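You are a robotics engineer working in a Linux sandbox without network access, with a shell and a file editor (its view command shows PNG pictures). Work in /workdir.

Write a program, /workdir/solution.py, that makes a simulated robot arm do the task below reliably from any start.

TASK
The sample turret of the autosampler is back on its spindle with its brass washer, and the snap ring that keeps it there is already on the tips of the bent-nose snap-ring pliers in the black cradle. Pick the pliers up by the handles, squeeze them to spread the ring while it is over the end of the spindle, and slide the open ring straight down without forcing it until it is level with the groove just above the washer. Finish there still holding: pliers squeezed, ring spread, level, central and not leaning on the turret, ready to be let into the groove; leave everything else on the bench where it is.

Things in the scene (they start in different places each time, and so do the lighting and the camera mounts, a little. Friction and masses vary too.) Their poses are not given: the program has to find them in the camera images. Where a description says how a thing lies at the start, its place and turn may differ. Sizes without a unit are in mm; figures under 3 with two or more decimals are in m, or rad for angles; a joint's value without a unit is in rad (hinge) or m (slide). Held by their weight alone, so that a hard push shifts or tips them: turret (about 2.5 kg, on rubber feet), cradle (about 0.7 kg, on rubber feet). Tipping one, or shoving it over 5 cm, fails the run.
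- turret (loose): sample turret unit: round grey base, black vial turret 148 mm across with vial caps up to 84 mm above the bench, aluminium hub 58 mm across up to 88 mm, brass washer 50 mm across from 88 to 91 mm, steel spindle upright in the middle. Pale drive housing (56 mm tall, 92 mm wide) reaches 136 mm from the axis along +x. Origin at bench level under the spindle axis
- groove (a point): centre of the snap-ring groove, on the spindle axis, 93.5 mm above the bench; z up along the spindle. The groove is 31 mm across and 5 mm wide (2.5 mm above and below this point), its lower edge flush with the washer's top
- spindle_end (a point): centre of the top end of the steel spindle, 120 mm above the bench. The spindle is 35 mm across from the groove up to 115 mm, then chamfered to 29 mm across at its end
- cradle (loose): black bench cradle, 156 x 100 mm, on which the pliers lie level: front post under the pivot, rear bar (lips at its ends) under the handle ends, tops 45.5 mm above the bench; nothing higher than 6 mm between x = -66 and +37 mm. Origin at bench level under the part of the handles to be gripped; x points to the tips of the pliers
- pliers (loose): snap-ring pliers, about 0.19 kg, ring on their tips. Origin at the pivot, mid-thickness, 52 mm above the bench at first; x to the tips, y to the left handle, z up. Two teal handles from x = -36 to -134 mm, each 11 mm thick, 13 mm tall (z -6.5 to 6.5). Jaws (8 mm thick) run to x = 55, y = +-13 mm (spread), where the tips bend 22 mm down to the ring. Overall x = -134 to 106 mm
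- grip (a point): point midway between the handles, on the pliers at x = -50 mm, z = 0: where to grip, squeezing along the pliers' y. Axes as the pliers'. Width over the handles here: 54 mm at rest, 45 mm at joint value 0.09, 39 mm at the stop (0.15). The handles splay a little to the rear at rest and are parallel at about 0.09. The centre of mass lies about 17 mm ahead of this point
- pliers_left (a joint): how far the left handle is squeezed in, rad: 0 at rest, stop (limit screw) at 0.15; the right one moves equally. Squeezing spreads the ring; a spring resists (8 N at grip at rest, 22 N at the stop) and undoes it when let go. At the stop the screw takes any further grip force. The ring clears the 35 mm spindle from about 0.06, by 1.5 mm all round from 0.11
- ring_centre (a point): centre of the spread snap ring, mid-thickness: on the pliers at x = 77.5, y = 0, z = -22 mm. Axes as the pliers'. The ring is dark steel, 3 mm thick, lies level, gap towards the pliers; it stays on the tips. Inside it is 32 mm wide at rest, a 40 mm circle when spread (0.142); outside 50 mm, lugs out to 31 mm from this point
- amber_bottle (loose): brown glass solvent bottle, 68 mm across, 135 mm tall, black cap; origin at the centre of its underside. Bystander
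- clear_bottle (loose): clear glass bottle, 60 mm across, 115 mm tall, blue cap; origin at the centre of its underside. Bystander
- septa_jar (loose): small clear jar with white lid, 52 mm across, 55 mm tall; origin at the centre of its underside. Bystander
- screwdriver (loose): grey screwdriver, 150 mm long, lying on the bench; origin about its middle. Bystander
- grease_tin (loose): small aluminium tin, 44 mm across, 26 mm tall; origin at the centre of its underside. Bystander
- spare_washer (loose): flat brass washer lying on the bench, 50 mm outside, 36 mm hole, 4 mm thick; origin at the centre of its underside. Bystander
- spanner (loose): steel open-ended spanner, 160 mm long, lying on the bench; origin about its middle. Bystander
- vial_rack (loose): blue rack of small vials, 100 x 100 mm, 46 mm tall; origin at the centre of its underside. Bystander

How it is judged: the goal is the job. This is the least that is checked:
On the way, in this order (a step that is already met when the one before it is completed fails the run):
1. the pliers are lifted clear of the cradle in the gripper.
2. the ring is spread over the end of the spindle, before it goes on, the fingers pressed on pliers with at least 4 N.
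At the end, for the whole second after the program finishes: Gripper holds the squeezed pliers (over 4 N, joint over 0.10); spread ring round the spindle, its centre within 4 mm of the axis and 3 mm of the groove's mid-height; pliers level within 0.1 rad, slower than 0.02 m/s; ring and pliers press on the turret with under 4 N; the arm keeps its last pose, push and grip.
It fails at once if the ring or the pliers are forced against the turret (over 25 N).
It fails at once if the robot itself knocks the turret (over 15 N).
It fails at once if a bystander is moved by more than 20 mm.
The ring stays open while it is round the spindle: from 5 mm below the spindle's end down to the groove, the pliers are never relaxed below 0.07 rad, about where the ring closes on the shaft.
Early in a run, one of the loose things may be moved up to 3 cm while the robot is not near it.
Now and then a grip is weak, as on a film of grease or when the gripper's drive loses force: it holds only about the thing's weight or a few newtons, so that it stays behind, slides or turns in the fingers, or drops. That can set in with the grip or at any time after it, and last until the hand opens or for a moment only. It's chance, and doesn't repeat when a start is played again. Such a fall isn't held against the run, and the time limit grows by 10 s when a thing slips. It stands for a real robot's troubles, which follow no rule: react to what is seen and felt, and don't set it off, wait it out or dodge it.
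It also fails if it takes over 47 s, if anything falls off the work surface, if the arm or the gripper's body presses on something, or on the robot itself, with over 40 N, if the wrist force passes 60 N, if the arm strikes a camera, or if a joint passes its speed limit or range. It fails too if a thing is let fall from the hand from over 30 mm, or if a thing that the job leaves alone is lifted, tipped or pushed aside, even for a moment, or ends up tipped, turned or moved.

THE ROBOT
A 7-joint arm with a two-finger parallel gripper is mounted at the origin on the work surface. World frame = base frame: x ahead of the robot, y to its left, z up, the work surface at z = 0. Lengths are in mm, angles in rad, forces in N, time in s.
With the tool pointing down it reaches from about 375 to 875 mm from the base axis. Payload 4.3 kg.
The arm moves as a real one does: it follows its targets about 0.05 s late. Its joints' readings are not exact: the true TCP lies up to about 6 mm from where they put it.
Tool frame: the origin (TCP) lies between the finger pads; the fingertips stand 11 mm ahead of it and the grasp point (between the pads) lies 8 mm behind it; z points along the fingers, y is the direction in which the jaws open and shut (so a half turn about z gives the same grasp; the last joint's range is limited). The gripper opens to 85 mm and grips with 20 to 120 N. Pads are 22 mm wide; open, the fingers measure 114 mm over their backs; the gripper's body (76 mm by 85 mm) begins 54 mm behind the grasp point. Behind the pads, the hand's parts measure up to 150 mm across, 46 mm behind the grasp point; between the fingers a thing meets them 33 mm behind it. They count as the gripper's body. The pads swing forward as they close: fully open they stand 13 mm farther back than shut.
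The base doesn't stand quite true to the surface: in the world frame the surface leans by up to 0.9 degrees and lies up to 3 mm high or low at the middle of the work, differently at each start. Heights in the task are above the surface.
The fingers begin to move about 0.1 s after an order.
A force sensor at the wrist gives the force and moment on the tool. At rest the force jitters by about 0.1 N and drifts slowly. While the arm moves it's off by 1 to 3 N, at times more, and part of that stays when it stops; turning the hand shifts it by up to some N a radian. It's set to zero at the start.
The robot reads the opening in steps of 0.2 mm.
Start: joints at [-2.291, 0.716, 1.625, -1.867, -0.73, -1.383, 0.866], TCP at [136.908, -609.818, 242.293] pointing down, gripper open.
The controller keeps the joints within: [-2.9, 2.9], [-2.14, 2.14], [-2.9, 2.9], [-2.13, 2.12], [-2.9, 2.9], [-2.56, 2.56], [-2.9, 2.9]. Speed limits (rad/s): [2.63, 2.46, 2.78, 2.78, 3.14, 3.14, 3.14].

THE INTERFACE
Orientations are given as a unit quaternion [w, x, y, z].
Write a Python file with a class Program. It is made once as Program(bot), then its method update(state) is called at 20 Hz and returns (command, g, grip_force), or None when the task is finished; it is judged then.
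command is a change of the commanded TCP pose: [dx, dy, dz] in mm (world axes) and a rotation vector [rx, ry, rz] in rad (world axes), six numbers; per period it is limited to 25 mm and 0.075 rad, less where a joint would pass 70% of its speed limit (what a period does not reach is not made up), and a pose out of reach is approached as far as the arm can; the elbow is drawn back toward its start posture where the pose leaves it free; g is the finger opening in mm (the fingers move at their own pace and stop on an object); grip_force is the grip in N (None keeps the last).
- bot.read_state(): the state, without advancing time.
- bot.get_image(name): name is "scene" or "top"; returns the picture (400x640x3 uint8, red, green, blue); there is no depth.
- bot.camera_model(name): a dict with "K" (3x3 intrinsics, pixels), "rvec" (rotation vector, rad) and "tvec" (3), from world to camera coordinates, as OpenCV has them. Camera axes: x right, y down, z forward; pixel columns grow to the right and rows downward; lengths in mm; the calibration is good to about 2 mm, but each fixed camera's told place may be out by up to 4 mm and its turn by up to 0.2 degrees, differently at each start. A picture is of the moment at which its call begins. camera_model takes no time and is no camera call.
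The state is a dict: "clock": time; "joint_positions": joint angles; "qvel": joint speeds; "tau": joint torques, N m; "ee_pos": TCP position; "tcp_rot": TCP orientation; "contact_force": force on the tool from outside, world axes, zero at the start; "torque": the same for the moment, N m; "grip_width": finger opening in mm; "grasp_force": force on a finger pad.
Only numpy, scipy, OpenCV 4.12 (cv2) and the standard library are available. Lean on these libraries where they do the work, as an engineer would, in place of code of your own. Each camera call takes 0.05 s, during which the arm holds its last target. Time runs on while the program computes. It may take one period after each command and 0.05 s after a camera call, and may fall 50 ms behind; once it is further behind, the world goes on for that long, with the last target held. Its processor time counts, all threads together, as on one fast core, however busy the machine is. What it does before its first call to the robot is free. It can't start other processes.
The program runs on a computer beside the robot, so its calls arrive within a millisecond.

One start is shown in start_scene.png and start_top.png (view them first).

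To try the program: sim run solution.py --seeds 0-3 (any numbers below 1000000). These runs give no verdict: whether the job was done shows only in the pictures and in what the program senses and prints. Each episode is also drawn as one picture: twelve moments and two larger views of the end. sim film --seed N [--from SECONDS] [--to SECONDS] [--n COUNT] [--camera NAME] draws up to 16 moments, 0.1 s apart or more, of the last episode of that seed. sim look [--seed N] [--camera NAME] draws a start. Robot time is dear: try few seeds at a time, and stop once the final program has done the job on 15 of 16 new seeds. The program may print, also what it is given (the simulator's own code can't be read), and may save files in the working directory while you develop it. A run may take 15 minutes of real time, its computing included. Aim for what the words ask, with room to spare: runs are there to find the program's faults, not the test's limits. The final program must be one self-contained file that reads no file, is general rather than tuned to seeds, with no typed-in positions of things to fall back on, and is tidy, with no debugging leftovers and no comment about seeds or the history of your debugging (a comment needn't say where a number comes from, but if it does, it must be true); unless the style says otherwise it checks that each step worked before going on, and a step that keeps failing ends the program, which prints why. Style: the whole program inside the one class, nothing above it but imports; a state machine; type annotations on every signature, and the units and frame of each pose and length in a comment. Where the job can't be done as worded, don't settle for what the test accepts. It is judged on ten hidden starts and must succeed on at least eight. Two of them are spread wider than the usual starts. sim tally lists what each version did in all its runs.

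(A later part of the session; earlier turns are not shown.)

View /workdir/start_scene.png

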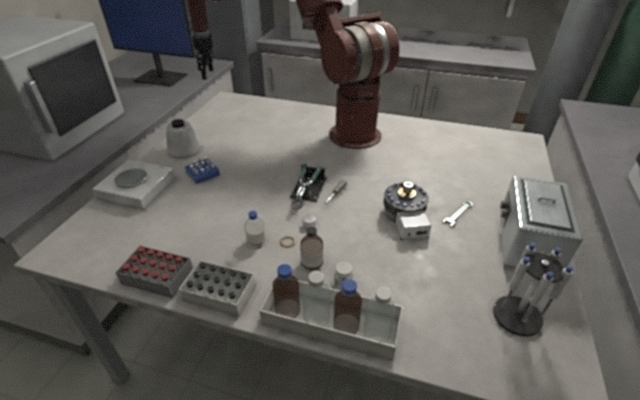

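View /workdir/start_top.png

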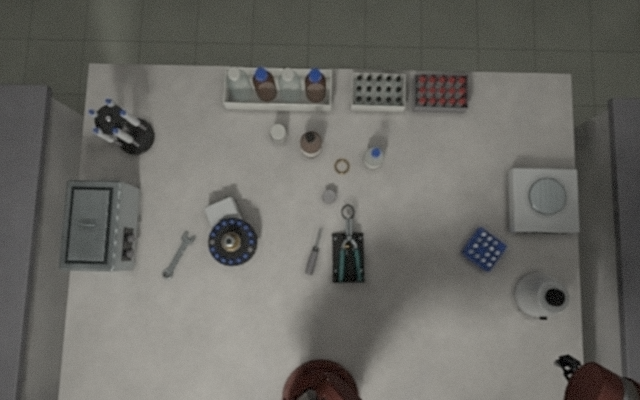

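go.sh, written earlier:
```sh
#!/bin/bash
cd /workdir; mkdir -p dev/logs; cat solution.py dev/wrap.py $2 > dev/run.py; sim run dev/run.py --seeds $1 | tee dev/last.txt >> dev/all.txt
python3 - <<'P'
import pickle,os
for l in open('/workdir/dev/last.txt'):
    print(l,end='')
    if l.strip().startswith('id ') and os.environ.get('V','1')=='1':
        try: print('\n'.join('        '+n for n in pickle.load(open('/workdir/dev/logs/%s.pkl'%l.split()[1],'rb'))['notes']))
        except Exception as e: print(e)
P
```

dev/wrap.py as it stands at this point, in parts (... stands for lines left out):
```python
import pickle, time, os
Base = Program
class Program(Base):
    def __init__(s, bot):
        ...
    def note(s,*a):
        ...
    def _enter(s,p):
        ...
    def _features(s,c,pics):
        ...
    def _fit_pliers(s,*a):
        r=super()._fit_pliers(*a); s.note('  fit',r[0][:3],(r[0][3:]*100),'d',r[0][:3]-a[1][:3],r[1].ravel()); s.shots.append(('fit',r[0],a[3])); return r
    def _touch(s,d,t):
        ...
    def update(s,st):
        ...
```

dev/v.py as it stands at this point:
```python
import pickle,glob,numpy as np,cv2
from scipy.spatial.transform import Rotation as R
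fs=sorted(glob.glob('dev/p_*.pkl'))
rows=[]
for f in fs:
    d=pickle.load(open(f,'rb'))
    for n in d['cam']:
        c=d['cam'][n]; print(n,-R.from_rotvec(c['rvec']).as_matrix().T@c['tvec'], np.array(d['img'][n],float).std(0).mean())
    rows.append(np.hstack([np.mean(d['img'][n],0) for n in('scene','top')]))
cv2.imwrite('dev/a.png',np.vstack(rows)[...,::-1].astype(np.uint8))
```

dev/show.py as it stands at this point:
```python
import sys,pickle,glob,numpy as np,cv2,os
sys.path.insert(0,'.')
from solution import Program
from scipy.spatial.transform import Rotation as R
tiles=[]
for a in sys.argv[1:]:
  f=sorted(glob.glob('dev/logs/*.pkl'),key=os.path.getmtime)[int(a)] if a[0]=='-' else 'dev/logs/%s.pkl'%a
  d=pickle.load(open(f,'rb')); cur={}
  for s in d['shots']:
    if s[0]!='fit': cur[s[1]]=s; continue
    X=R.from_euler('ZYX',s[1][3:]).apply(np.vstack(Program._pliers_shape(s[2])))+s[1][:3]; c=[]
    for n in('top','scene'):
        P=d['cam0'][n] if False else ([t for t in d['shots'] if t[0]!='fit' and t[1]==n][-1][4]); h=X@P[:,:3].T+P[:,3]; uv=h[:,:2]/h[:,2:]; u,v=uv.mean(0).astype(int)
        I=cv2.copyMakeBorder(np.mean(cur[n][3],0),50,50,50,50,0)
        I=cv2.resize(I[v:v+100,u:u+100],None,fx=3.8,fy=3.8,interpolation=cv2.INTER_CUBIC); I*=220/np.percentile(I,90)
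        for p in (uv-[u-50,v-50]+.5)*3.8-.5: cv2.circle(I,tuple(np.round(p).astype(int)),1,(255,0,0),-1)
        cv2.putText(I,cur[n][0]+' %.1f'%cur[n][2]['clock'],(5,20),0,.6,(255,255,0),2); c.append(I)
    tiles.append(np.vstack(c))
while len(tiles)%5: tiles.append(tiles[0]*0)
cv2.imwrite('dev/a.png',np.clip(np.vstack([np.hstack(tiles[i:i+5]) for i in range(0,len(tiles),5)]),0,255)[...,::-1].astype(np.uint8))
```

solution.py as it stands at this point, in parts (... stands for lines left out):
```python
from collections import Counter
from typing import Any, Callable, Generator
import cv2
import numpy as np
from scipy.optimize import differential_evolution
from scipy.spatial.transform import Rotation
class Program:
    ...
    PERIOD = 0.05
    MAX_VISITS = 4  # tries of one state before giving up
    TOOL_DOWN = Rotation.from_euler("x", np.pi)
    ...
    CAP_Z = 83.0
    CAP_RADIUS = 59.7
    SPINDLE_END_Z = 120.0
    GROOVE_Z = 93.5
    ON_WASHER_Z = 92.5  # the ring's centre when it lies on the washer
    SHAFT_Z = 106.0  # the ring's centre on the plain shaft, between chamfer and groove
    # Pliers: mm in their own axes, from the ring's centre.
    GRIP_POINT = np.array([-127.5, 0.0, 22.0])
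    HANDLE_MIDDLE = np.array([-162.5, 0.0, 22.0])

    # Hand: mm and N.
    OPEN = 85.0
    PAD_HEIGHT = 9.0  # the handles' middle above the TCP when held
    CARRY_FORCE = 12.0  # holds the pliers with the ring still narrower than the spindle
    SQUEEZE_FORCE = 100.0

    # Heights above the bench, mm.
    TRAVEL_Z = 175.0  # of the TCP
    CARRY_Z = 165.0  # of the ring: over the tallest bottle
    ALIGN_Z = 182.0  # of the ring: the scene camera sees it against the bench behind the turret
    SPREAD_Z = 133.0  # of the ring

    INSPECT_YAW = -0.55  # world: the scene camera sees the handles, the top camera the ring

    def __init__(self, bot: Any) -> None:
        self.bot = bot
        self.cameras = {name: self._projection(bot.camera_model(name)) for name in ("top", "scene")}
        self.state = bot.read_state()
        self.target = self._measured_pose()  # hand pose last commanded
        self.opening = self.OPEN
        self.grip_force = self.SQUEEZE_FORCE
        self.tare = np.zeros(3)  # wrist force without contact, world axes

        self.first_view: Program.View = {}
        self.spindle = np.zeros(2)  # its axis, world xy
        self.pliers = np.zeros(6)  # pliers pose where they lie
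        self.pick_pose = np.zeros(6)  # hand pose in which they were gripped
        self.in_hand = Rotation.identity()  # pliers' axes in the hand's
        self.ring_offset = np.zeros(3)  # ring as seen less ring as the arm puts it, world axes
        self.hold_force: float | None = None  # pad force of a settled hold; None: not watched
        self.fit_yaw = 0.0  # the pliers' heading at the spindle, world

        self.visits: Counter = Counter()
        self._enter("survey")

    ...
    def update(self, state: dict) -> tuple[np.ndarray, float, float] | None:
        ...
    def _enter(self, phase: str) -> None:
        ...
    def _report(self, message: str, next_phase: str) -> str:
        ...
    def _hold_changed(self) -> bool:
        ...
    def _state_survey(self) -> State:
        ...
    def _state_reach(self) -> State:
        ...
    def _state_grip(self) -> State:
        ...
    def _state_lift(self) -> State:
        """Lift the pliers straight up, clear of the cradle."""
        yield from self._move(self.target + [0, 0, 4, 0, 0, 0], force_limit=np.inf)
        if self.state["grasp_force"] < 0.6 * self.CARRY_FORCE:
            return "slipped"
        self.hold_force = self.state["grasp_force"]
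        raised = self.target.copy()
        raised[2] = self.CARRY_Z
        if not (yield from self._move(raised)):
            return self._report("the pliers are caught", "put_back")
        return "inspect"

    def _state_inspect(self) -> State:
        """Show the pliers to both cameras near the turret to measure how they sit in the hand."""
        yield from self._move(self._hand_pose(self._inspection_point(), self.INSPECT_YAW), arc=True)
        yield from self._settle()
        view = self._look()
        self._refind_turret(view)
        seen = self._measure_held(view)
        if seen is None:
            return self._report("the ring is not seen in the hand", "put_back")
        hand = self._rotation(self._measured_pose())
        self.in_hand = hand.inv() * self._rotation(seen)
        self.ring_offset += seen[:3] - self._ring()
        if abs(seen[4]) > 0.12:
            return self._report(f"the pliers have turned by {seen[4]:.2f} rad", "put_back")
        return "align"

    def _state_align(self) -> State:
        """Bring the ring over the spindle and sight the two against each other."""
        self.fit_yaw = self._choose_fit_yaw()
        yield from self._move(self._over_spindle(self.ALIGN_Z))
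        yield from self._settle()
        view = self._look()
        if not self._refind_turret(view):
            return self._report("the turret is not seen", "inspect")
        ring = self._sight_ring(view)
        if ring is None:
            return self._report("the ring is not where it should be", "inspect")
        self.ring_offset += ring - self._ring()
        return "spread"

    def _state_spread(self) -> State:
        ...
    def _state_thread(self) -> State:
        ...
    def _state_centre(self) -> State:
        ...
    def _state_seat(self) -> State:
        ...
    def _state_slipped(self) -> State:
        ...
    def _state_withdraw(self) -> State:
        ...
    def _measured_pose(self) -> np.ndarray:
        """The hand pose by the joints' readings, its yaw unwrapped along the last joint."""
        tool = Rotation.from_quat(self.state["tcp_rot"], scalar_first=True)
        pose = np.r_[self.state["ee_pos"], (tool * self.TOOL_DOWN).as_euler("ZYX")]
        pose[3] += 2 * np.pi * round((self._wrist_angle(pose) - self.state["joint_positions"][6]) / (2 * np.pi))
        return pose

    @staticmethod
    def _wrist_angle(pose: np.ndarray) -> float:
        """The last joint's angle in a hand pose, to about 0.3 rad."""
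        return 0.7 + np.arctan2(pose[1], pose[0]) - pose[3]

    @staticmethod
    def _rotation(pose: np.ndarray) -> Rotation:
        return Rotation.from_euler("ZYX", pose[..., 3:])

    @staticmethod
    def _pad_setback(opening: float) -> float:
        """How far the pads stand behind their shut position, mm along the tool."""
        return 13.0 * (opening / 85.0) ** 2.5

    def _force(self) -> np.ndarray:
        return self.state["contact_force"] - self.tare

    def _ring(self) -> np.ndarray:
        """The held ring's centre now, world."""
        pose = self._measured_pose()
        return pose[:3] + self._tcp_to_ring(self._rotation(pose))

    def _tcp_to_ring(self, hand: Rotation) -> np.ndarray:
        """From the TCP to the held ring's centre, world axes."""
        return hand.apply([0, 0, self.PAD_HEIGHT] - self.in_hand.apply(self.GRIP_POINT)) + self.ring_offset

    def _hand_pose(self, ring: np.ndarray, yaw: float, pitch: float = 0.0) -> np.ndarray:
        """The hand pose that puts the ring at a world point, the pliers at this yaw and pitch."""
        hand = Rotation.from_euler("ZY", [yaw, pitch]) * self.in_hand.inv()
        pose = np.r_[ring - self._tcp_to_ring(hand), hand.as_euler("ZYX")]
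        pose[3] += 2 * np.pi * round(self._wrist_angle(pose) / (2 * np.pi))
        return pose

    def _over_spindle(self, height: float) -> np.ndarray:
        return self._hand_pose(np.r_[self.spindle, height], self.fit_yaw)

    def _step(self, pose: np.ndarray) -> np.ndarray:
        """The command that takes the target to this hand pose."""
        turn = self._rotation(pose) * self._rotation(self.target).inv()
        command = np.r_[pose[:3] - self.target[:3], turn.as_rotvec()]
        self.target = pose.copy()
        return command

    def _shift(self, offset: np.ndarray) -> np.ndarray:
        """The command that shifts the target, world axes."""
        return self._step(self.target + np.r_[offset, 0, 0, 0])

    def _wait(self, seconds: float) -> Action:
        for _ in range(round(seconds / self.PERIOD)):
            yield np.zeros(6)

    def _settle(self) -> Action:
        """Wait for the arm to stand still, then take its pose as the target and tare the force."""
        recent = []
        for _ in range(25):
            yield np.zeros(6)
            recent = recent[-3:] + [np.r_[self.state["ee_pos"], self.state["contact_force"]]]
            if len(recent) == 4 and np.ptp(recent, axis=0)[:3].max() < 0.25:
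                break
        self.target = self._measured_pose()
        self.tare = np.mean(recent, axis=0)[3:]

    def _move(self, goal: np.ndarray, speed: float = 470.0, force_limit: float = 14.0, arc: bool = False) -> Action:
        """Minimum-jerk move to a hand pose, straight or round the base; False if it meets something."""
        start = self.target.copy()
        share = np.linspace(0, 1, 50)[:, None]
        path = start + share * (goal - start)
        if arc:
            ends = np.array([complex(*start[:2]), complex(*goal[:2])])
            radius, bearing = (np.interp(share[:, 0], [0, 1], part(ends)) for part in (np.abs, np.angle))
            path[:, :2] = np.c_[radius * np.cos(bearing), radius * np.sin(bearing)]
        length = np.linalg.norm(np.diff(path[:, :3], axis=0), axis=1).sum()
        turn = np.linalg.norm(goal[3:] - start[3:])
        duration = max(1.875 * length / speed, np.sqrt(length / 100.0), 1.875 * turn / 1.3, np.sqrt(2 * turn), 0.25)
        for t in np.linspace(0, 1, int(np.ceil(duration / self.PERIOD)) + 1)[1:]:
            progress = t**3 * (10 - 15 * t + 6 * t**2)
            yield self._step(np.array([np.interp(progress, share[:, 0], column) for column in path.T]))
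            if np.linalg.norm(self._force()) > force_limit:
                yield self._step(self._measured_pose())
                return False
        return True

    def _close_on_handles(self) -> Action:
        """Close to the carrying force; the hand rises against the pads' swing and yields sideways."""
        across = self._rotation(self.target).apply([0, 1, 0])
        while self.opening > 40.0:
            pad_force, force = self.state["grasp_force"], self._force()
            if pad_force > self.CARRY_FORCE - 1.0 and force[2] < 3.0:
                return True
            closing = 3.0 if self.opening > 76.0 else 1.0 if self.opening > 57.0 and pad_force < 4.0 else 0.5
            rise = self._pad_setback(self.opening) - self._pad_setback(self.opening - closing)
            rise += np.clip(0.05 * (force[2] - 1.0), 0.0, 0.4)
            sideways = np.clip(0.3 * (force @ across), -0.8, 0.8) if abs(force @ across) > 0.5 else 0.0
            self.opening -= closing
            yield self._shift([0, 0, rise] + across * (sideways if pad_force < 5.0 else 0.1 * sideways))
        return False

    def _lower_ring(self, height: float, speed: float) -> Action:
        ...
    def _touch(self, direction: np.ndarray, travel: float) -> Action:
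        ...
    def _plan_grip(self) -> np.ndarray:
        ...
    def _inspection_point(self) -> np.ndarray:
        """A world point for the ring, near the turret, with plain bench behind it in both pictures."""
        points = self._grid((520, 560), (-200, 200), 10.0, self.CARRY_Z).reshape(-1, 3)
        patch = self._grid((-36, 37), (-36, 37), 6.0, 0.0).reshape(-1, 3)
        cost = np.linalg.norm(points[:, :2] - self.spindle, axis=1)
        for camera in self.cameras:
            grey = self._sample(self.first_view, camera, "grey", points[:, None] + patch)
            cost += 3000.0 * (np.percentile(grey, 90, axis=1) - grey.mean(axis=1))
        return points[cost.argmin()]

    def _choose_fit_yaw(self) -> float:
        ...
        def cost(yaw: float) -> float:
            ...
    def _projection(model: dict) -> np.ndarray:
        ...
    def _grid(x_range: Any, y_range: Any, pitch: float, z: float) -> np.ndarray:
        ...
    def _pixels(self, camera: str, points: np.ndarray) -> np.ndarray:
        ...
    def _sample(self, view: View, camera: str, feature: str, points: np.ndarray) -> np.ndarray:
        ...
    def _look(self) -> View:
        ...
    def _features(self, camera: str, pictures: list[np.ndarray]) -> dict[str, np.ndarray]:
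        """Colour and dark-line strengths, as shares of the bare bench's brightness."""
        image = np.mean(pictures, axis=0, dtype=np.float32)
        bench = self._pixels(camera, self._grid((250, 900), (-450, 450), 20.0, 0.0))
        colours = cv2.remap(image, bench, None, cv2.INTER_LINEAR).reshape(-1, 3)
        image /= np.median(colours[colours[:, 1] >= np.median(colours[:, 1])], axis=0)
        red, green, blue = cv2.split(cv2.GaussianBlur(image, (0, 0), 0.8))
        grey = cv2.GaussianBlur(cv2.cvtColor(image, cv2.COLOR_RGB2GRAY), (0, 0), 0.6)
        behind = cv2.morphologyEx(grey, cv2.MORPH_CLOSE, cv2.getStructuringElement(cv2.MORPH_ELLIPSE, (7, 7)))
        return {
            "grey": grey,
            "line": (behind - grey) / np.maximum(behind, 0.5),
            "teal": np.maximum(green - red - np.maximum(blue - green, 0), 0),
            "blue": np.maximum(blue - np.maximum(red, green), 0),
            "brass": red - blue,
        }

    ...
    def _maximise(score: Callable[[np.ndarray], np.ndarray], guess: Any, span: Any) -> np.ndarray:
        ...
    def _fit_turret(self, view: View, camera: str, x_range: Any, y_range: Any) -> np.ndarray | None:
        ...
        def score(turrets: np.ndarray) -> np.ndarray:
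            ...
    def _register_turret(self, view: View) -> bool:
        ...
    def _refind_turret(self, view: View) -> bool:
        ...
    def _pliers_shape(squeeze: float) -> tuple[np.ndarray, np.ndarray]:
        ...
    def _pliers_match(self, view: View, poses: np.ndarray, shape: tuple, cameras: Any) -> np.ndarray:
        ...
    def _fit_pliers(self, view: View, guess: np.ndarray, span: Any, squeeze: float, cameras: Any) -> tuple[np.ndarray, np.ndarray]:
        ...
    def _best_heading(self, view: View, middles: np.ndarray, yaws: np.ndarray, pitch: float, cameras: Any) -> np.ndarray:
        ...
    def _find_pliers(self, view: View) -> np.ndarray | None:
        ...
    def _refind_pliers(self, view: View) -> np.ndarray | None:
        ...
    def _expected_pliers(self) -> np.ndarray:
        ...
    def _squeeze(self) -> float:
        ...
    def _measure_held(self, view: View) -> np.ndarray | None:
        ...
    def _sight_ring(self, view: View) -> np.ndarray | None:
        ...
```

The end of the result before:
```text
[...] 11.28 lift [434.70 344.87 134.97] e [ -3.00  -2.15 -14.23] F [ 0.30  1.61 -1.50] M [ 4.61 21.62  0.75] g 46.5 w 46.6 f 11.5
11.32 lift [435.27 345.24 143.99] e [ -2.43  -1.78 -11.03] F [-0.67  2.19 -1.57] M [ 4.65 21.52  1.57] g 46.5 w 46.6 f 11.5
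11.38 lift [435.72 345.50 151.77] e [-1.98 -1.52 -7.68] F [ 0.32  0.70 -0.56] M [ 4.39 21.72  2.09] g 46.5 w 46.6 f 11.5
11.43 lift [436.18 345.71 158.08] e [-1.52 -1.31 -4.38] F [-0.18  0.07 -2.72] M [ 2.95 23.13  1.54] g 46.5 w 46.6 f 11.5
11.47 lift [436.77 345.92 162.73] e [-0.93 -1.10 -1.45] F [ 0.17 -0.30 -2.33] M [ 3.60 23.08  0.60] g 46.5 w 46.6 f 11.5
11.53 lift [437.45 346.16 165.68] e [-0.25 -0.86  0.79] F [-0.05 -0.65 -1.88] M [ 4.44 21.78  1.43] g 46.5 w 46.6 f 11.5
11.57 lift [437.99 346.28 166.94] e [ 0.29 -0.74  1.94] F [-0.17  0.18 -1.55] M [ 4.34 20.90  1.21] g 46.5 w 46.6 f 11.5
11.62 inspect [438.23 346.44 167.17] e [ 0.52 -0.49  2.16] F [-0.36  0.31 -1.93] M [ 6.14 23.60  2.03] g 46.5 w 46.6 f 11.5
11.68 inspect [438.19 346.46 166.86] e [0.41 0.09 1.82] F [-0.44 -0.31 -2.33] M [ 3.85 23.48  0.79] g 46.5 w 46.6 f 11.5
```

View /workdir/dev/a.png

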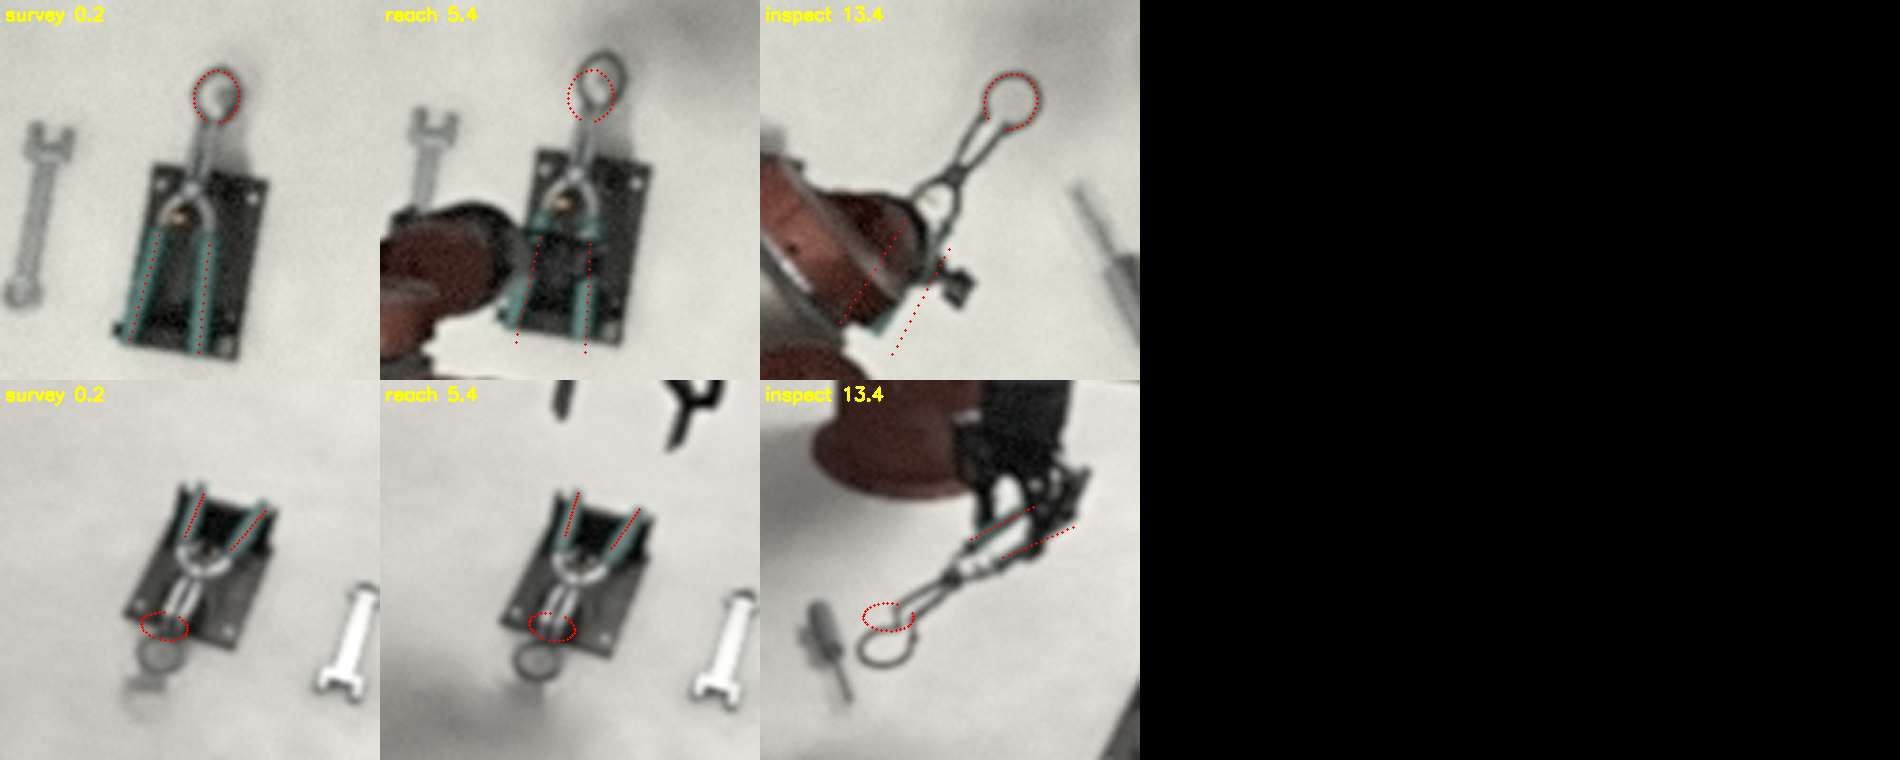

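```bash
cd /workdir; python3 - <<'E'
import pickle,glob,numpy as np
np.set_printoptions(suppress=True,precision=3,linewidth=200,floatmode='fixed')
d=pickle.load(open(sorted(glob.glob('dev/logs/*.pkl'))[-1],'rb'))
for l in d['log']:
    if 8<l['clock']<8.9 or 10.1<l['clock']<11 or l['clock']>12.9 or 4.5<l['clock']<6.1: print('%.2f'%l['clock'],l['joint_positions'],l['qvel'],(l['ee_pos']-l['target'][:3]).round(1))
E
```

```text
4.54 [-0.022  0.425  1.046 -2.123 -0.693 -0.865  1.683] [ 0.320 -0.013 -0.131  0.001  0.005  0.040  0.083] [ 4.700 -4.100  1.800]
4.59 [-0.007  0.424  1.040 -2.123 -0.693 -0.863  1.687] [ 0.278 -0.008 -0.110  0.001  0.002  0.028  0.080] [ 4.000 -3.100  1.700]
4.64 [ 0.006  0.424  1.035 -2.123 -0.692 -0.862  1.691] [ 0.238 -0.004 -0.100  0.001  0.016  0.022  0.065] [ 3.400 -2.300  1.600]
4.69 [ 0.017  0.424  1.030 -2.123 -0.691 -0.861  1.694] [ 0.205 -0.005 -0.101 -0.001  0.029  0.026  0.053] [ 2.600 -2.000  1.300]
4.74 [ 0.026  0.423  1.025 -2.123 -0.690 -0.859  1.697] [ 0.171 -0.005 -0.100  0.001  0.026  0.026  0.048] [ 2.000 -2.000  0.900]
4.79 [ 0.034  0.423  1.020 -2.123 -0.689 -0.858  1.699] [ 0.139 -0.002 -0.086 -0.001  0.013  0.016  0.043] [ 1.700 -2.200  0.600]
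4.84 [ 0.040  0.423  1.016 -2.123 -0.688 -0.858  1.701] [ 0.109 -0.002 -0.063 -0.001  0.003  0.011  0.038] [ 1.400 -2.400  0.400]
4.89 [ 0.045  0.423  1.014 -2.123 -0.688 -0.857  1.703] [ 0.085 -0.001 -0.041 -0.000 -0.000  0.007  0.031] [ 1.200 -2.500  0.300]
4.94 [ 0.049  0.423  1.012 -2.123 -0.688 -0.857  1.704] [ 0.065 -0.000 -0.024 -0.002  0.002  0.006  0.023] [ 1.000 -2.300  0.200]
4.99 [ 0.052  0.423  1.011 -2.123 -0.688 -0.857  1.705] [ 0.048 -0.000 -0.012  0.001 -0.002  0.004  0.019] [ 0.600 -1.900  0.100]
5.04 [ 0.054  0.423  1.011 -2.123 -0.688 -0.856  1.706] [ 0.034  0.000 -0.007  0.000 -0.001  0.004  0.013] [ 0.300 -1.400  0.100]
5.09 [ 0.055  0.423  1.010 -2.123 -0.688 -0.856  1.707] [ 0.021  0.000 -0.005  0.000  0.002  0.001  0.008] [ 0.100 -1.100  0.100]
5.14 [ 0.056  0.423  1.010 -2.123 -0.688 -0.856  1.707] [ 0.011 -0.000 -0.007  0.000 -0.001 -0.002  0.005] [-0.100 -1.000  0.100]
5.19 [ 0.057  0.423  1.010 -2.123 -0.688 -0.856  1.707] [ 0.003 -0.001 -0.003  0.000  0.007 -0.001  0.003] [-0.200 -0.900  0.000]
5.24 [ 0.057  0.423  1.009 -2.123 -0.688 -0.856  1.707] [-0.000  0.001 -0.004  0.000  0.008 -0.000  0.000] [-0.300 -1.100 -0.000]
5.58 [ 0.057  0.423  1.009 -2.123 -0.687 -0.856  1.707] [ 0.006  0.001 -0.001  0.000 -0.000  0.000  0.000] [-0.300 -1.200 -0.100]
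5.62 [ 0.057  0.423  1.009 -2.123 -0.687 -0.856  1.707] [ 0.005  0.002 -0.000 -0.001 -0.001  0.001 -0.000] [-0.400 -1.100 -0.100]
5.67 [ 0.057  0.423  1.009 -2.123 -0.687 -0.856  1.707] [ 0.005 -0.001 -0.001  0.000 -0.001  0.000 -0.001] [-0.500 -1.000 -0.100]
5.72 [ 0.058  0.423  1.009 -2.123 -0.687 -0.856  1.707] [ 0.002  0.000 -0.000  0.001  0.000  0.001  0.001] [-0.600 -0.900 -0.100]
5.78 [ 0.058  0.423  1.009 -2.123 -0.687 -0.856  1.707] [ 0.002 -0.001  0.001  0.010 -0.001  0.000  0.002] [-0.500 -0.700 -0.000]
5.83 [ 0.058  0.423  1.009 -2.122 -0.687 -0.856  1.707] [ 0.001  0.000  0.001  0.010 -0.000 -0.000  0.000] [-0.300 -0.500  0.100]
5.88 [ 0.058  0.423  1.009 -2.122 -0.687 -0.856  1.707] [-0.000 -0.001  0.001  0.009 -0.001 -0.000 -0.001] [-0.100 -0.300  0.300]
5.92 [ 0.058  0.423  1.009 -2.121 -0.687 -0.856  1.707] [ 0.000 -0.001  0.000  0.004 -0.001 -0.000  0.002] [ 0.000 -0.100  0.400]
5.97 [ 0.058  0.423  1.009 -2.121 -0.687 -0.856  1.707] [-0.001 -0.001 -0.002  0.001 -0.001  0.000  0.001] [ 0.100 -0.100  0.400]
6.03 [ 0.058  0.423  1.009 -2.121 -0.687 -0.856  1.707] [-0.001  0.001  0.001  0.000 -0.001 -0.000  0.001] [ 0.000 -0.000  0.100]
6.08 [ 0.058  0.423  1.009 -2.121 -0.687 -0.856  1.707] [ 0.001 -0.001 -0.004  0.000  0.002  0.000  0.001] [ 0.100 -0.000  0.800]
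8.03 [ 0.496  0.646  0.411 -2.121 -0.880 -0.488  1.781] [ 0.000  0.001 -0.002 -0.001 -0.001 -0.000  0.001] [-0.300  0.100 -0.800]
8.07 [ 0.496  0.646  0.411 -2.121 -0.880 -0.488  1.781] [ 0.001  0.001  0.000 -0.001 -0.001 -0.001  0.001] [-0.300  0.100 -0.800]
8.12 [ 0.496  0.646  0.411 -2.121 -0.879 -0.488  1.781] [-0.000 -0.001  0.000 -0.001 -0.000  0.000  0.000] [-0.300  0.100 -0.800]
8.18 [ 0.496  0.646  0.411 -2.121 -0.880 -0.488  1.781] [ 0.001  0.001  0.001  0.001 -0.001  0.001  0.001] [ 0.000  0.000 -1.100]
8.22 [ 0.496  0.646  0.411 -2.121 -0.880 -0.488  1.781] [-0.002 -0.008  0.000  0.000 -0.001  0.000  0.000] [ 0.000 -0.000 -2.100]
8.28 [ 0.496  0.645  0.411 -2.121 -0.880 -0.488  1.781] [ 0.000 -0.031  0.006  0.001  0.001 -0.000 -0.015] [ 0.300  0.200 -2.600]
8.32 [ 0.496  0.643  0.412 -2.121 -0.879 -0.488  1.778] [-0.011 -0.053  0.031  0.001  0.039  0.001 -0.078] [ 0.600  0.900 -1.800]
8.38 [ 0.495  0.640  0.414 -2.121 -0.876 -0.489  1.776] [-0.022 -0.056  0.051  0.000  0.074 -0.033 -0.026] [ 0.600  1.700 -0.700]
8.43 [ 0.494  0.638  0.417 -2.121 -0.872 -0.491  1.774] [-0.022 -0.044  0.049  0.000  0.060 -0.051 -0.026] [0.400 2.000 0.200]
8.47 [ 0.493  0.636  0.419 -2.121 -0.870 -0.493  1.773] [-0.020 -0.030  0.036 -0.002  0.028 -0.038 -0.020] [0.400 2.100 0.800]
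8.53 [ 0.492  0.635  0.420 -2.121 -0.869 -0.495  1.772] [-0.019 -0.016  0.020 -0.000  0.012 -0.021 -0.019] [0.500 1.900 1.100]
8.57 [ 0.491  0.634  0.421 -2.121 -0.868 -0.496  1.771] [-0.019 -0.006  0.010 -0.001  0.012 -0.017 -0.016] [0.600 1.600 1.000]
8.62 [ 0.490  0.634  0.421 -2.121 -0.868 -0.497  1.770] [-0.018 -0.001  0.008 -0.000  0.022 -0.019 -0.016] [0.700 1.100 0.800]
8.68 [ 0.489  0.634  0.422 -2.121 -0.866 -0.498  1.770] [-0.015 -0.002  0.009 -0.000  0.023 -0.020 -0.015] [0.700 0.600 0.500]
8.72 [ 0.488  0.634  0.422 -2.121 -0.865 -0.499  1.769] [-0.013 -0.004  0.012  0.000  0.021 -0.018 -0.014] [0.700 0.100 0.200]
8.78 [ 0.488  0.634  0.423 -2.121 -0.864 -0.500  1.768] [-0.011 -0.009  0.015  0.001  0.019 -0.015 -0.014] [ 0.600 -0.100  0.000]
8.82 [ 0.487  0.633  0.424 -2.121 -0.863 -0.500  1.768] [-0.012 -0.012  0.015  0.001  0.015 -0.013 -0.013] [ 0.600 -0.100 -0.000]
8.88 [ 0.487  0.632  0.425 -2.121 -0.863 -0.501  1.767] [-0.008 -0.013  0.017  0.001  0.015 -0.013 -0.012] [0.600 0.000 0.000]
10.12 [ 0.489  0.623  0.420 -2.121 -0.843 -0.504  1.748] [ 0.000 -0.004 -0.001  0.001  0.008  0.001 -0.002] [ 1.000 -1.200  0.500]
10.18 [ 0.489  0.622  0.420 -2.121 -0.842 -0.504  1.748] [ 0.001 -0.004  0.000 -0.001  0.004 -0.002 -0.003] [ 1.000 -1.200  0.500]
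10.22 [ 0.489  0.622  0.420 -2.121 -0.842 -0.504  1.748] [ 0.000 -0.004  0.007  0.000  0.002  0.004 -0.001] [ 0.900 -1.000  0.500]
10.28 [ 0.489  0.622  0.420 -2.121 -0.842 -0.504  1.748] [ 0.000 -0.005  0.011 -0.000  0.003  0.001 -0.006] [ 0.800 -0.700  0.600]
10.32 [ 0.489  0.622  0.421 -2.121 -0.842 -0.504  1.747] [-0.000 -0.004  0.012  0.000  0.005  0.000 -0.006] [ 0.700 -0.300  0.500]
10.38 [ 0.489  0.622  0.422 -2.121 -0.842 -0.504  1.747] [ 0.001 -0.007  0.011 -0.001  0.009  0.001 -0.011] [ 0.600 -0.000 -0.500]
10.43 [ 0.489  0.621  0.422 -2.121 -0.841 -0.504  1.746] [ 0.002 -0.015  0.018  0.000  0.023  0.001 -0.035] [ 0.400  0.300 -1.700]
10.47 [ 0.489  0.620  0.424 -2.121 -0.839 -0.504  1.744] [ 0.002 -0.036  0.044  0.000  0.062  0.001 -0.059] [-0.100  1.300 -2.300]
10.53 [ 0.489  0.618  0.427 -2.121 -0.835 -0.505  1.741] [-0.009 -0.055  0.069  0.001  0.083 -0.034 -0.052] [-0.900  2.700 -1.400]
10.57 [ 0.488  0.615  0.430 -2.121 -0.831 -0.508  1.739] [-0.019 -0.057  0.068  0.000  0.059 -0.067 -0.021] [-1.500  3.500 -0.100]
10.62 [ 0.487  0.612  0.433 -2.121 -0.829 -0.510  1.738] [-0.016 -0.037  0.036  0.002  0.006 -0.041 -0.007] [-1.600  3.700  0.400]
10.68 [ 0.486  0.611  0.434 -2.121 -0.829 -0.512  1.737] [-0.020 -0.020  0.009 -0.000 -0.001 -0.018 -0.023] [-1.200  3.600 -0.600]
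10.72 [ 0.485  0.610  0.434 -2.121 -0.829 -0.513  1.735] [-0.038 -0.023  0.014  0.000  0.029 -0.045 -0.061] [-0.600  2.900 -3.100]
10.78 [ 0.482  0.608  0.436 -2.121 -0.826 -0.517  1.731] [-0.069 -0.054  0.059  0.001  0.111 -0.110 -0.114] [-0.300  1.400 -6.700]
10.82 [ 0.478  0.604  0.441 -2.121 -0.818 -0.524  1.724] [-0.107 -0.110  0.137  0.000  0.207 -0.179 -0.172] [ -0.500  -0.300 -10.800]
10.88 [ 0.472  0.597  0.450 -2.121 -0.805 -0.534  1.714] [-0.148 -0.185  0.223 -0.001  0.291 -0.239 -0.235] [ -1.100  -1.700 -14.600]
10.93 [ 0.463  0.586  0.463 -2.121 -0.789 -0.548  1.701] [-0.188 -0.260  0.297 -0.001  0.355 -0.287 -0.289] [ -1.900  -2.400 -17.600]
10.97 [ 0.453  0.571  0.479 -2.121 -0.770 -0.563  1.685] [-0.213 -0.323  0.345  0.001  0.405 -0.325 -0.339] [ -2.800  -2.600 -19.700]
12.93 [ 0.133  0.305  0.449 -2.106 -0.190 -0.766  1.255] [ 0.001 -0.003 -0.008 -0.014  0.029 -0.005 -0.028] [ 1.500 -0.200  0.900]
12.97 [ 0.133  0.305  0.449 -2.107 -0.190 -0.766  1.254] [-0.001  0.002 -0.001 -0.008  0.001  0.000 -0.010] [ 1.000 -0.300  0.800]
13.03 [ 0.133  0.305  0.449 -2.107 -0.190 -0.766  1.254] [-0.002  0.000  0.000 -0.003  0.000  0.000 -0.002] [ 0.900 -0.400  0.700]
13.07 [ 0.133  0.305  0.449 -2.107 -0.190 -0.766  1.254] [ 0.001  0.000 -0.000  0.001  0.000  0.000  0.000] [ 0.900 -0.400  0.700]
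13.12 [ 0.133  0.305  0.449 -2.107 -0.190 -0.766  1.254] [-0.000  0.000  0.000 -0.000  0.000 -0.001 -0.000] [ 0.800 -0.400  0.700]
13.18 [ 0.133  0.305  0.449 -2.107 -0.190 -0.766  1.254] [-0.001  0.001 -0.000 -0.000  0.000 -0.001  0.001] [0.000 0.000 0.000]
13.49 [ 0.133  0.305  0.449 -2.108 -0.190 -0.766  1.254] [ 0.001  0.001  0.002 -0.008  0.000 -0.000 -0.000] [-0.300 -0.200 -0.100]
13.54 [ 0.133  0.305  0.449 -2.108 -0.190 -0.766  1.254] [ 0.001 -0.001 -0.000 -0.007  0.002  0.001  0.002] [-0.500 -0.300 -0.300]
13.59 [ 0.133  0.305  0.449 -2.108 -0.190 -0.766  1.254] [ 0.001 -0.001  0.001 -0.003 -0.002 -0.000 -0.000] [-0.600 -0.300 -0.300]
13.64 [ 0.133  0.305  0.449 -2.108 -0.190 -0.766  1.254] [-0.000 -0.002  0.000  0.000  0.001 -0.001 -0.001] [-0.700 -0.400 -0.300]
13.69 [ 0.133  0.305  0.449 -2.108 -0.190 -0.766  1.254] [ 0.002 -0.000  0.001  0.000  0.001  0.001  0.001] [-0.600 -0.400 -0.300]
13.74 [ 0.133  0.305  0.449 -2.108 -0.190 -0.766  1.254] [-0.001 -0.002  0.002  0.001  0.001 -0.001  0.002] [-0.600 -0.400 -0.300]
13.79 [ 0.133  0.305  0.449 -2.108 -0.190 -0.766  1.254] [-0.001 -0.004 -0.001  0.000  0.000 -0.000 -0.001] [-0.600 -0.300 -0.200]
13.84 [ 0.133  0.305  0.449 -2.108 -0.190 -0.766  1.254] [ 0.000 -0.005  0.002  0.000 -0.001  0.001  0.000] [-0.600 -0.300 -0.100]
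13.89 [ 0.133  0.305  0.449 -2.108 -0.190 -0.766  1.254] [ 0.000 -0.003  0.001  0.001  0.001 -0.001 -0.001] [-0.500 -0.300 -0.100]
13.94 [ 0.133  0.305  0.449 -2.108 -0.190 -0.766  1.254] [ 0.004 -0.001 -0.000 -0.000  0.000 -0.001 -0.000] [-0.500 -0.300 -0.000]
```

```bash
cd /workdir; python3 - <<'E'
s=open('solution.py').read()
a=s.index('    @staticmethod\n    def _pliers_shape'); 
s=s[:a]+'''    @staticmethod
    def _pliers_shape(squeeze: float) -> tuple[np.ndarray, np.ndarray]:
        """Points at a joint value, mm in the pliers' frame: along the handles; on, in and outside the ring."""
        handle = np.c_[np.linspace(-41, -129, 12), np.full(12, 17.0), np.zeros(12)]
        handle = Rotation.from_euler("z", squeeze - 0.09).apply(handle) + [-77.5, 0, 22]
        angle = np.linspace(0.13, 2.35, 10)
        outward = np.c_[np.cos(angle), np.sin(angle), np.zeros(10)]
        far_end = np.array([22.5, 0, 0])  # about which the ring's halves open
        bend = Rotation.from_euler("z", (0.142 - squeeze) * 55 / 45)
        arcs = [bend.apply(radius * outward - far_end) + far_end for radius in (22.5, 12.5, 32.5)]
        mirror = np.array([1, -1, 1])
        return np.r_[handle, handle * mirror], np.vstack([np.r_[arc, arc * mirror] for arc in arcs])

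    def _pliers_match(self, view: View, poses: np.ndarray, shape: tuple, cameras: Any) -> np.ndarray:
        """How well pliers poses match: cameras by (handles, ring) by poses, about 1 in plain view."""
        axes = self._rotation(poses).as_matrix().transpose(0, 2, 1)
        handles, ring = (points @ axes + poses[:, None, :3] for points in shape)
        match = []
        for camera in cameras:
            on, inside, outside = np.split(self._sample(view, camera, "grey", ring), 3, axis=1)
            beside = np.minimum(inside, outside)
            dark_line = np.maximum((beside - on) / np.maximum(beside, 0.5), -0.05)
            match.append([self._sample(view, camera, "teal", handles).mean(axis=1) / 0.12, dark_line.mean(axis=1) / 0.3])
        return np.array(match)

    def _fit_pliers(self, view: View, candidates: np.ndarray, span: Any, squeeze: float,
                    cameras: Any) -> tuple[np.ndarray, np.ndarray]:
        """The best of the candidate pliers poses, refined within +- span; its match per camera and part."""
        shape = self._pliers_shape(squeeze)

        def score(poses: np.ndarray) -> np.ndarray:
            return self._pliers_match(view, poses, shape, cameras).sum(axis=(0, 1))

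        scores = np.concatenate([score(part) for part in np.array_split(candidates, 1 + len(candidates) // 2000)])
        pose = self._maximise(score, candidates[scores.argmax()], span)
        return pose, self._pliers_match(view, pose[None], shape, cameras)[..., 0]

    def _candidates(self, pivot: np.ndarray, places: np.ndarray, yaws: Any, pitches: Any) -> np.ndarray:
        """Pliers poses with the point `pivot` of theirs at each world place, at each yaw and pitch."""
        angles = np.array([(yaw, pitch, 0.0) for yaw in yaws for pitch in pitches])
        rings = places.reshape(-1, 1, 3) - Rotation.from_euler("ZYX", angles).apply(pivot)
        return np.dstack([rings, np.broadcast_to(angles, rings.shape)]).reshape(-1, 6)

    @staticmethod
    def _box(centre: np.ndarray, span: Any, pitch: float) -> np.ndarray:
        """A lattice of world points within centre +- span."""
        axes = [pitch * np.arange(-(half // pitch), half // pitch + 1) for half in span]
        return centre + np.stack(np.meshgrid(*axes), axis=-1).reshape(-1, 3)

    def _find_pliers(self, view: View) -> np.ndarray | None:
        """The pose of the pliers lying anywhere in the work area."""
        grid = self._grid((150, 950), (-650, 650), 3.0, 52.0)
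        teal = self._sample(view, "top", "teal", grid)
        peak = grid.reshape(-1, 3)[cv2.GaussianBlur(teal, (0, 0), 8.0).argmax()]
        teal = teal * (np.linalg.norm(grid - peak, axis=-1) < 85.0)
        middle = grid[teal >= 0.4 * teal.max()].mean(axis=0)
        headings = self._candidates(self.HANDLE_MIDDLE, self._box(middle, [6, 6, 0], 3.0), np.arange(-np.pi, np.pi, 0.03), [0.0])
        pose, _ = self._fit_pliers(view, headings, [6, 6, 0, 0.06, 0, 0], 0.0, ["top"])
        eye = -np.linalg.solve(self.cameras["top"][:, :3], self.cameras["top"][:, 3])
        ray = pose[:3] + np.outer(np.arange(-20.0, 21.0, 2.0), (eye - pose[:3]) / (eye - pose[:3])[2])
        heights = self._candidates(np.zeros(3), ray, [pose[3]], [0.0])
        pose, match = self._fit_pliers(view, heights, [4, 4, 4, 0.03, 0, 0], 0.0, self.cameras)
        return pose if match[:, 0].min() > 0.35 else None

    def _refind_pliers(self, view: View) -> np.ndarray | None:
        """The pose of the pliers near where they lay and at the same height, the arm above them."""
        middle = self.pliers[:3] + self._rotation(self.pliers).apply(self.HANDLE_MIDDLE)
        nearby = self._candidates(self.HANDLE_MIDDLE, self._box(middle, [40, 40, 0], 4.0),
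                                  self.pliers[3] + 0.04 * np.arange(-6, 7), [self.pliers[4]])
        pose, match = self._fit_pliers(view, nearby, [6, 6, 0, 0.05, 0, 0], 0.0, self.cameras)
        return pose if match[1, 0] > 0.35 else None

    def _fit_held(self, view: View, span: Any, cameras: Any) -> tuple[np.ndarray, np.ndarray]:
        """The held pliers' pose, the ring within +- span of where the arm puts it; the pads fix yaw and roll."""
        yaw, pitch, _ = (self._rotation(self._measured_pose()) * self.in_hand).as_euler("ZYX")
        squeeze = np.clip(0.09 + (45.0 - self.state["grip_width"]) / 120.0, 0.0, 0.15)
        nearby = self._candidates(np.zeros(3), self._box(self._ring(), span, 3.0), [yaw], [pitch])
        return self._fit_pliers(view, nearby, np.r_[np.minimum(span, 4.0), 0, 0.25, 0], squeeze, cameras)
'''
s=s.replace('''        behind = cv2.morphologyEx(grey, cv2.MORPH_CLOSE, cv2.getStructuringElement(cv2.MORPH_ELLIPSE, (7, 7)))
''','').replace('''            "line": (behind - grey) / np.maximum(behind, 0.5),
''','').replace("Colour and dark-line strengths","Brightness and colour strengths")
s=s.replace('''        seen = self._measure_held(view)
        if seen is None:''','''        seen, match = self._fit_held(view, [21, 21, 30], self.cameras)
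        if match[:, 1].min() < 0.4:''')
s=s.replace('''        ring = self._sight_ring(view)
        if ring is None:''','''        seen, match = self._fit_held(view, [15, 15, 0], ["scene"])
        if match[0, 1] < 0.4:''').replace("self.ring_offset += ring - self._ring()","self.ring_offset += seen[:3] - self._ring()")
s=s.replace("INSPECT_YAW = -0.55","INSPECT_YAW = -1.1").replace("(520, 560), (-200, 200)","(530, 590), (-200, 160)")
s=s.replace("    CARRY_FORCE = 12.0  # holds the pliers with the ring still narrower than the spindle\n","    CARRY_WIDTH = 49.5  # holds the pliers against their spring, the ring not yet spread\n    MIN_HOLD_FORCE = 6.0\n")
s=s.replace("< 0.6 * self.CARRY_FORCE","< self.MIN_HOLD_FORCE")
s=s.replace('''        while self.opening > 40.0:
            pad_force, force = self.state["grasp_force"], self._force()
            if pad_force > self.CARRY_FORCE - 1.0 and force[2] < 3.0:
                return True
            closing = 3.0 if self.opening > 76.0 else 1.0 if self.opening > 57.0 and pad_force < 4.0 else 0.5
''','''        while self.opening > self.CARRY_WIDTH:
            pad_force, force = self.state["grasp_force"], self._force()
            closing = 1.5 if self.opening > 72.0 else 1.0 if self.opening > 59.0 and pad_force < 4.0 else 0.5
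''').replace('''0.1 * sideways))
        return False''','''0.1 * sideways))
        yield from self._wait(0.15)
        return self.state["grasp_force"] > self.MIN_HOLD_FORCE''')
s=s.replace('''        self.target = self._measured_pose()
        self.tare''','''        if np.linalg.norm(self.state["ee_pos"] - self.target[:3]) > 2.5:
            self.target = self._measured_pose()
        self.tare''')
s=s.replace('''        yield from self._move(self.target + [0, 0, 4, 0, 0, 0], force_limit=np.inf)
        if self.state["grasp_force"] < self.MIN_HOLD_FORCE:
            return "slipped"
        self.hold_force = self.state["grasp_force"]
        raised = self.target.copy()
        raised[2] = self.CARRY_Z
        if not (yield from self._move(raised)):
            return self._report("the pliers are caught", "put_back")
''','''        raised = self.target.copy()
        raised[2] = self.TRAVEL_Z
        if not (yield from self._move(raised, force_limit=25.0)):
            return self._report("the pliers are caught", "put_back")
        if self.state["grasp_force"] < self.MIN_HOLD_FORCE:
            return "slipped"
        self.hold_force = self.state["grasp_force"]
''')
open('solution.py','w').write(s)
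w=open('dev/wrap.py').read().replace("'d',r[0][:3]-a[1][:3],","'d',r[0][:3]-(s._ring() if s.phase in('inspect','align') else s.pliers[:3]),")
open('dev/wrap.py','w').write(w)
E
sed -i 's/np.vstack(Program._pliers_shape(s\[2\]))/np.vstack(Program._pliers_shape(s[2]))[:44]/' dev/show.py
cat > dev/off.py <<'E'
import sys,pickle,glob,numpy as np,time
sys.path.insert(0,'.')
from solution import Program
np.set_printoptions(suppress=True,precision=3,linewidth=200)
class Bot:
    def __init__(s,d): s.d=d; s.i=0
    def camera_model(s,n): return s.d['cam'][n]
    def read_state(s): return s.d['state']
    def get_image(s,n): s.i+=1; return s.d['img'][n][s.i//2%6]
class P(Program):
    def _fit_pliers(s,*a):
        t=time.process_time();r=super()._fit_pliers(*a); print('   ',r[0],r[1].ravel(),round(time.process_time()-t,2)); return r
for f in sorted(glob.glob('dev/p_*.pkl')):
    p=P(Bot(pickle.load(open(f,'rb')))); v=p._look(); p._register_turret(v); p.first_view=v; p.pliers=p._find_pliers(v); p._refind_pliers(p._look()); print(p.spindle,p._inspection_point(),p._choose_fit_yaw())
E
python3 dev/off.py; dev/go.sh 1; python3 dev/show.py -1
```

View /workdir/dev/a.png

```text
    [ 589.169 -343.927   30.      -0.846    0.       0.   ] [1.087 1.142] 0.09
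    [ 588.653 -343.239   27.038   -0.845    0.       0.   ] [1.093 1.078 0.683 0.38 ] 0.05
    [ 588.659 -343.247   27.038   -0.845    0.       0.   ] [1.093 1.096 0.69  0.382] 0.12
[435.57  210.779] [580.  90. 165.] -1.0500000000000091
    [ 631.304 -230.097   30.       0.057    0.       0.   ] [1.023 0.973] 0.08
    [ 632.369 -231.533   28.793    0.05     0.       0.   ] [1.016 0.911 0.582 0.545] 0.05
    [ 632.241 -231.691   28.793    0.052    0.       0.   ] [1.005 0.906 0.579 0.553] 0.14
[619.436 119.057] [570. -70. 165.] -1.100000000000009
    [580.51  326.592  30.     -0.182   0.      0.   ] [1.176 0.924] 0.09
    [580.355 325.325  33.549  -0.177   0.      0.   ] [1.166 0.912 0.651 0.176] 0.04
    [580.351 325.32   33.549  -0.177   0.      0.   ] [1.167 0.913 0.645 0.167] 0.15
[ 582.964 -217.385] [580. -90. 165.] -1.100000000000009
seed 1: ran (30.18 s, 0.43 s of it while the program computed)
  peaks (forces smoothed over 0.04 s; joint_speed as a share of its limit): {'wrist_N': 10.51, 'joint_speed': 0.44}
  printed:
    id 221895_7860
        0.00 -> survey w 85.4 f 0.0 off [0. 0. 0.] ring [ 164.72 -734.02  228.81] sp [0. 0.] yaw 0.00
        0.25   fit [580.41 326.58  30.  ] [-18.   0.   0.] d [580.41 326.58  30.  ] [1.18 0.91]
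        0.25   fit [580.38 325.47  33.33] [-17.7   0.    0. ] d [580.38 325.47  33.33] [1.17 0.9  0.64 0.18]
        0.25 -> reach w 84.9 f 0.0 off [0. 0. 0.] ring [ 164.72 -734.03  228.85] sp [ 582.93 -217.26] yaw 0.00
        5.41   fit [580.8  324.5   33.33] [-16.79   0.     0.  ] d [ 0.43 -0.97  0.  ] [0.   0.93 0.67 0.34]
        5.41 -> grip w 84.9 f 0.0 off [0. 0. 0.] ring [580.66 324.93 162.49] sp [ 582.93 -217.26] yaw 0.00
        10.07 -> lift w 49.6 f 11.0 off [0. 0. 0.] ring [581.37 323.87  34.88] sp [ 582.93 -217.26] yaw 0.00
        11.22 -> inspect w 49.6 f 11.0 off [0. 0. 0.] ring [581.42 325.18 164.21] sp [ 582.93 -217.26] yaw 0.00
        13.47   fit [575.12 -86.58 160.94] [-109.88    1.55    0.  ] d [-5.09  2.94 -4.36] [0.   0.98 0.26 0.74]
        13.47 -> align w 49.6 f 11.0 off [-4.93  2.61 -2.35] ring [575.12 -86.58 160.94] sp [ 605.83 -227.36] yaw 0.00
        15.72   fit [ 606.71 -226.15  182.91] [-109.98    0.58    0.  ] d [0.33 1.46 0.  ] [0.35 0.82]
        15.72 -> spread w 49.6 f 11.0 off [-4.6   4.07 -2.35] ring [ 606.71 -226.15  182.91] sp [ 606.02 -227.28] yaw -1.10
        17.78 -> thread w 35.5 f 99.9 off [-4.6   4.07 -3.86] ring [ 606.15 -227.28  131.97] sp [ 606.02 -227.28] yaw -1.10
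        20.13 -> centre w 35.5 f 99.8 off [-4.6   4.07 -3.86] ring [ 606.15 -227.46  106.7 ] sp [ 606.02 -227.28] yaw -1.10
        20.88   touch [0.89 0.45 0.  ] [ 552.86 -117.06  122.25] [  0.04   0.8  105.39] [-0.79 -1.2  -0.1 ]
        21.63   touch [-0.89 -0.45 -0.  ] [ 552.64 -118.92  123.73] [  0.15  -0.94 107.26] [1.9  1.91 0.58]
        22.98   touch [ 0.45 -0.89  0.  ] [ 552.29 -118.93  123.07] [ -0.39  -1.01 106.33] [-1.28  0.85  0.49]
        24.18   touch [-0.45  0.89 -0.  ] [ 551.94 -117.86  122.75] [ -1.31  -0.22 105.93] [-0.32 -2.26  0.12]
        24.68 -> seat w 35.5 f 99.5 off [-3.33  2.87 -3.86] ring [ 606.02 -227.28  106.21] sp [ 606.02 -227.28] yaw -1.10
        28.13   touch [ 0.  0. -1.] [ 554.12 -116.41  109.71] [ 2.54  0.23 92.95] [-0.4  -0.78  1.32]
        28.88 -> done w 35.5 f 100.0 off [-3.33  2.87 -3.86] ring [ 608.56 -226.34   94.  ] sp [ 606.02 -227.28] yaw -1.10
    28.9 s, seat: the ring is held spread, level with the groove
seed 1 drawn, picture: /workdir/pics/film_7_1.png
1 run
```

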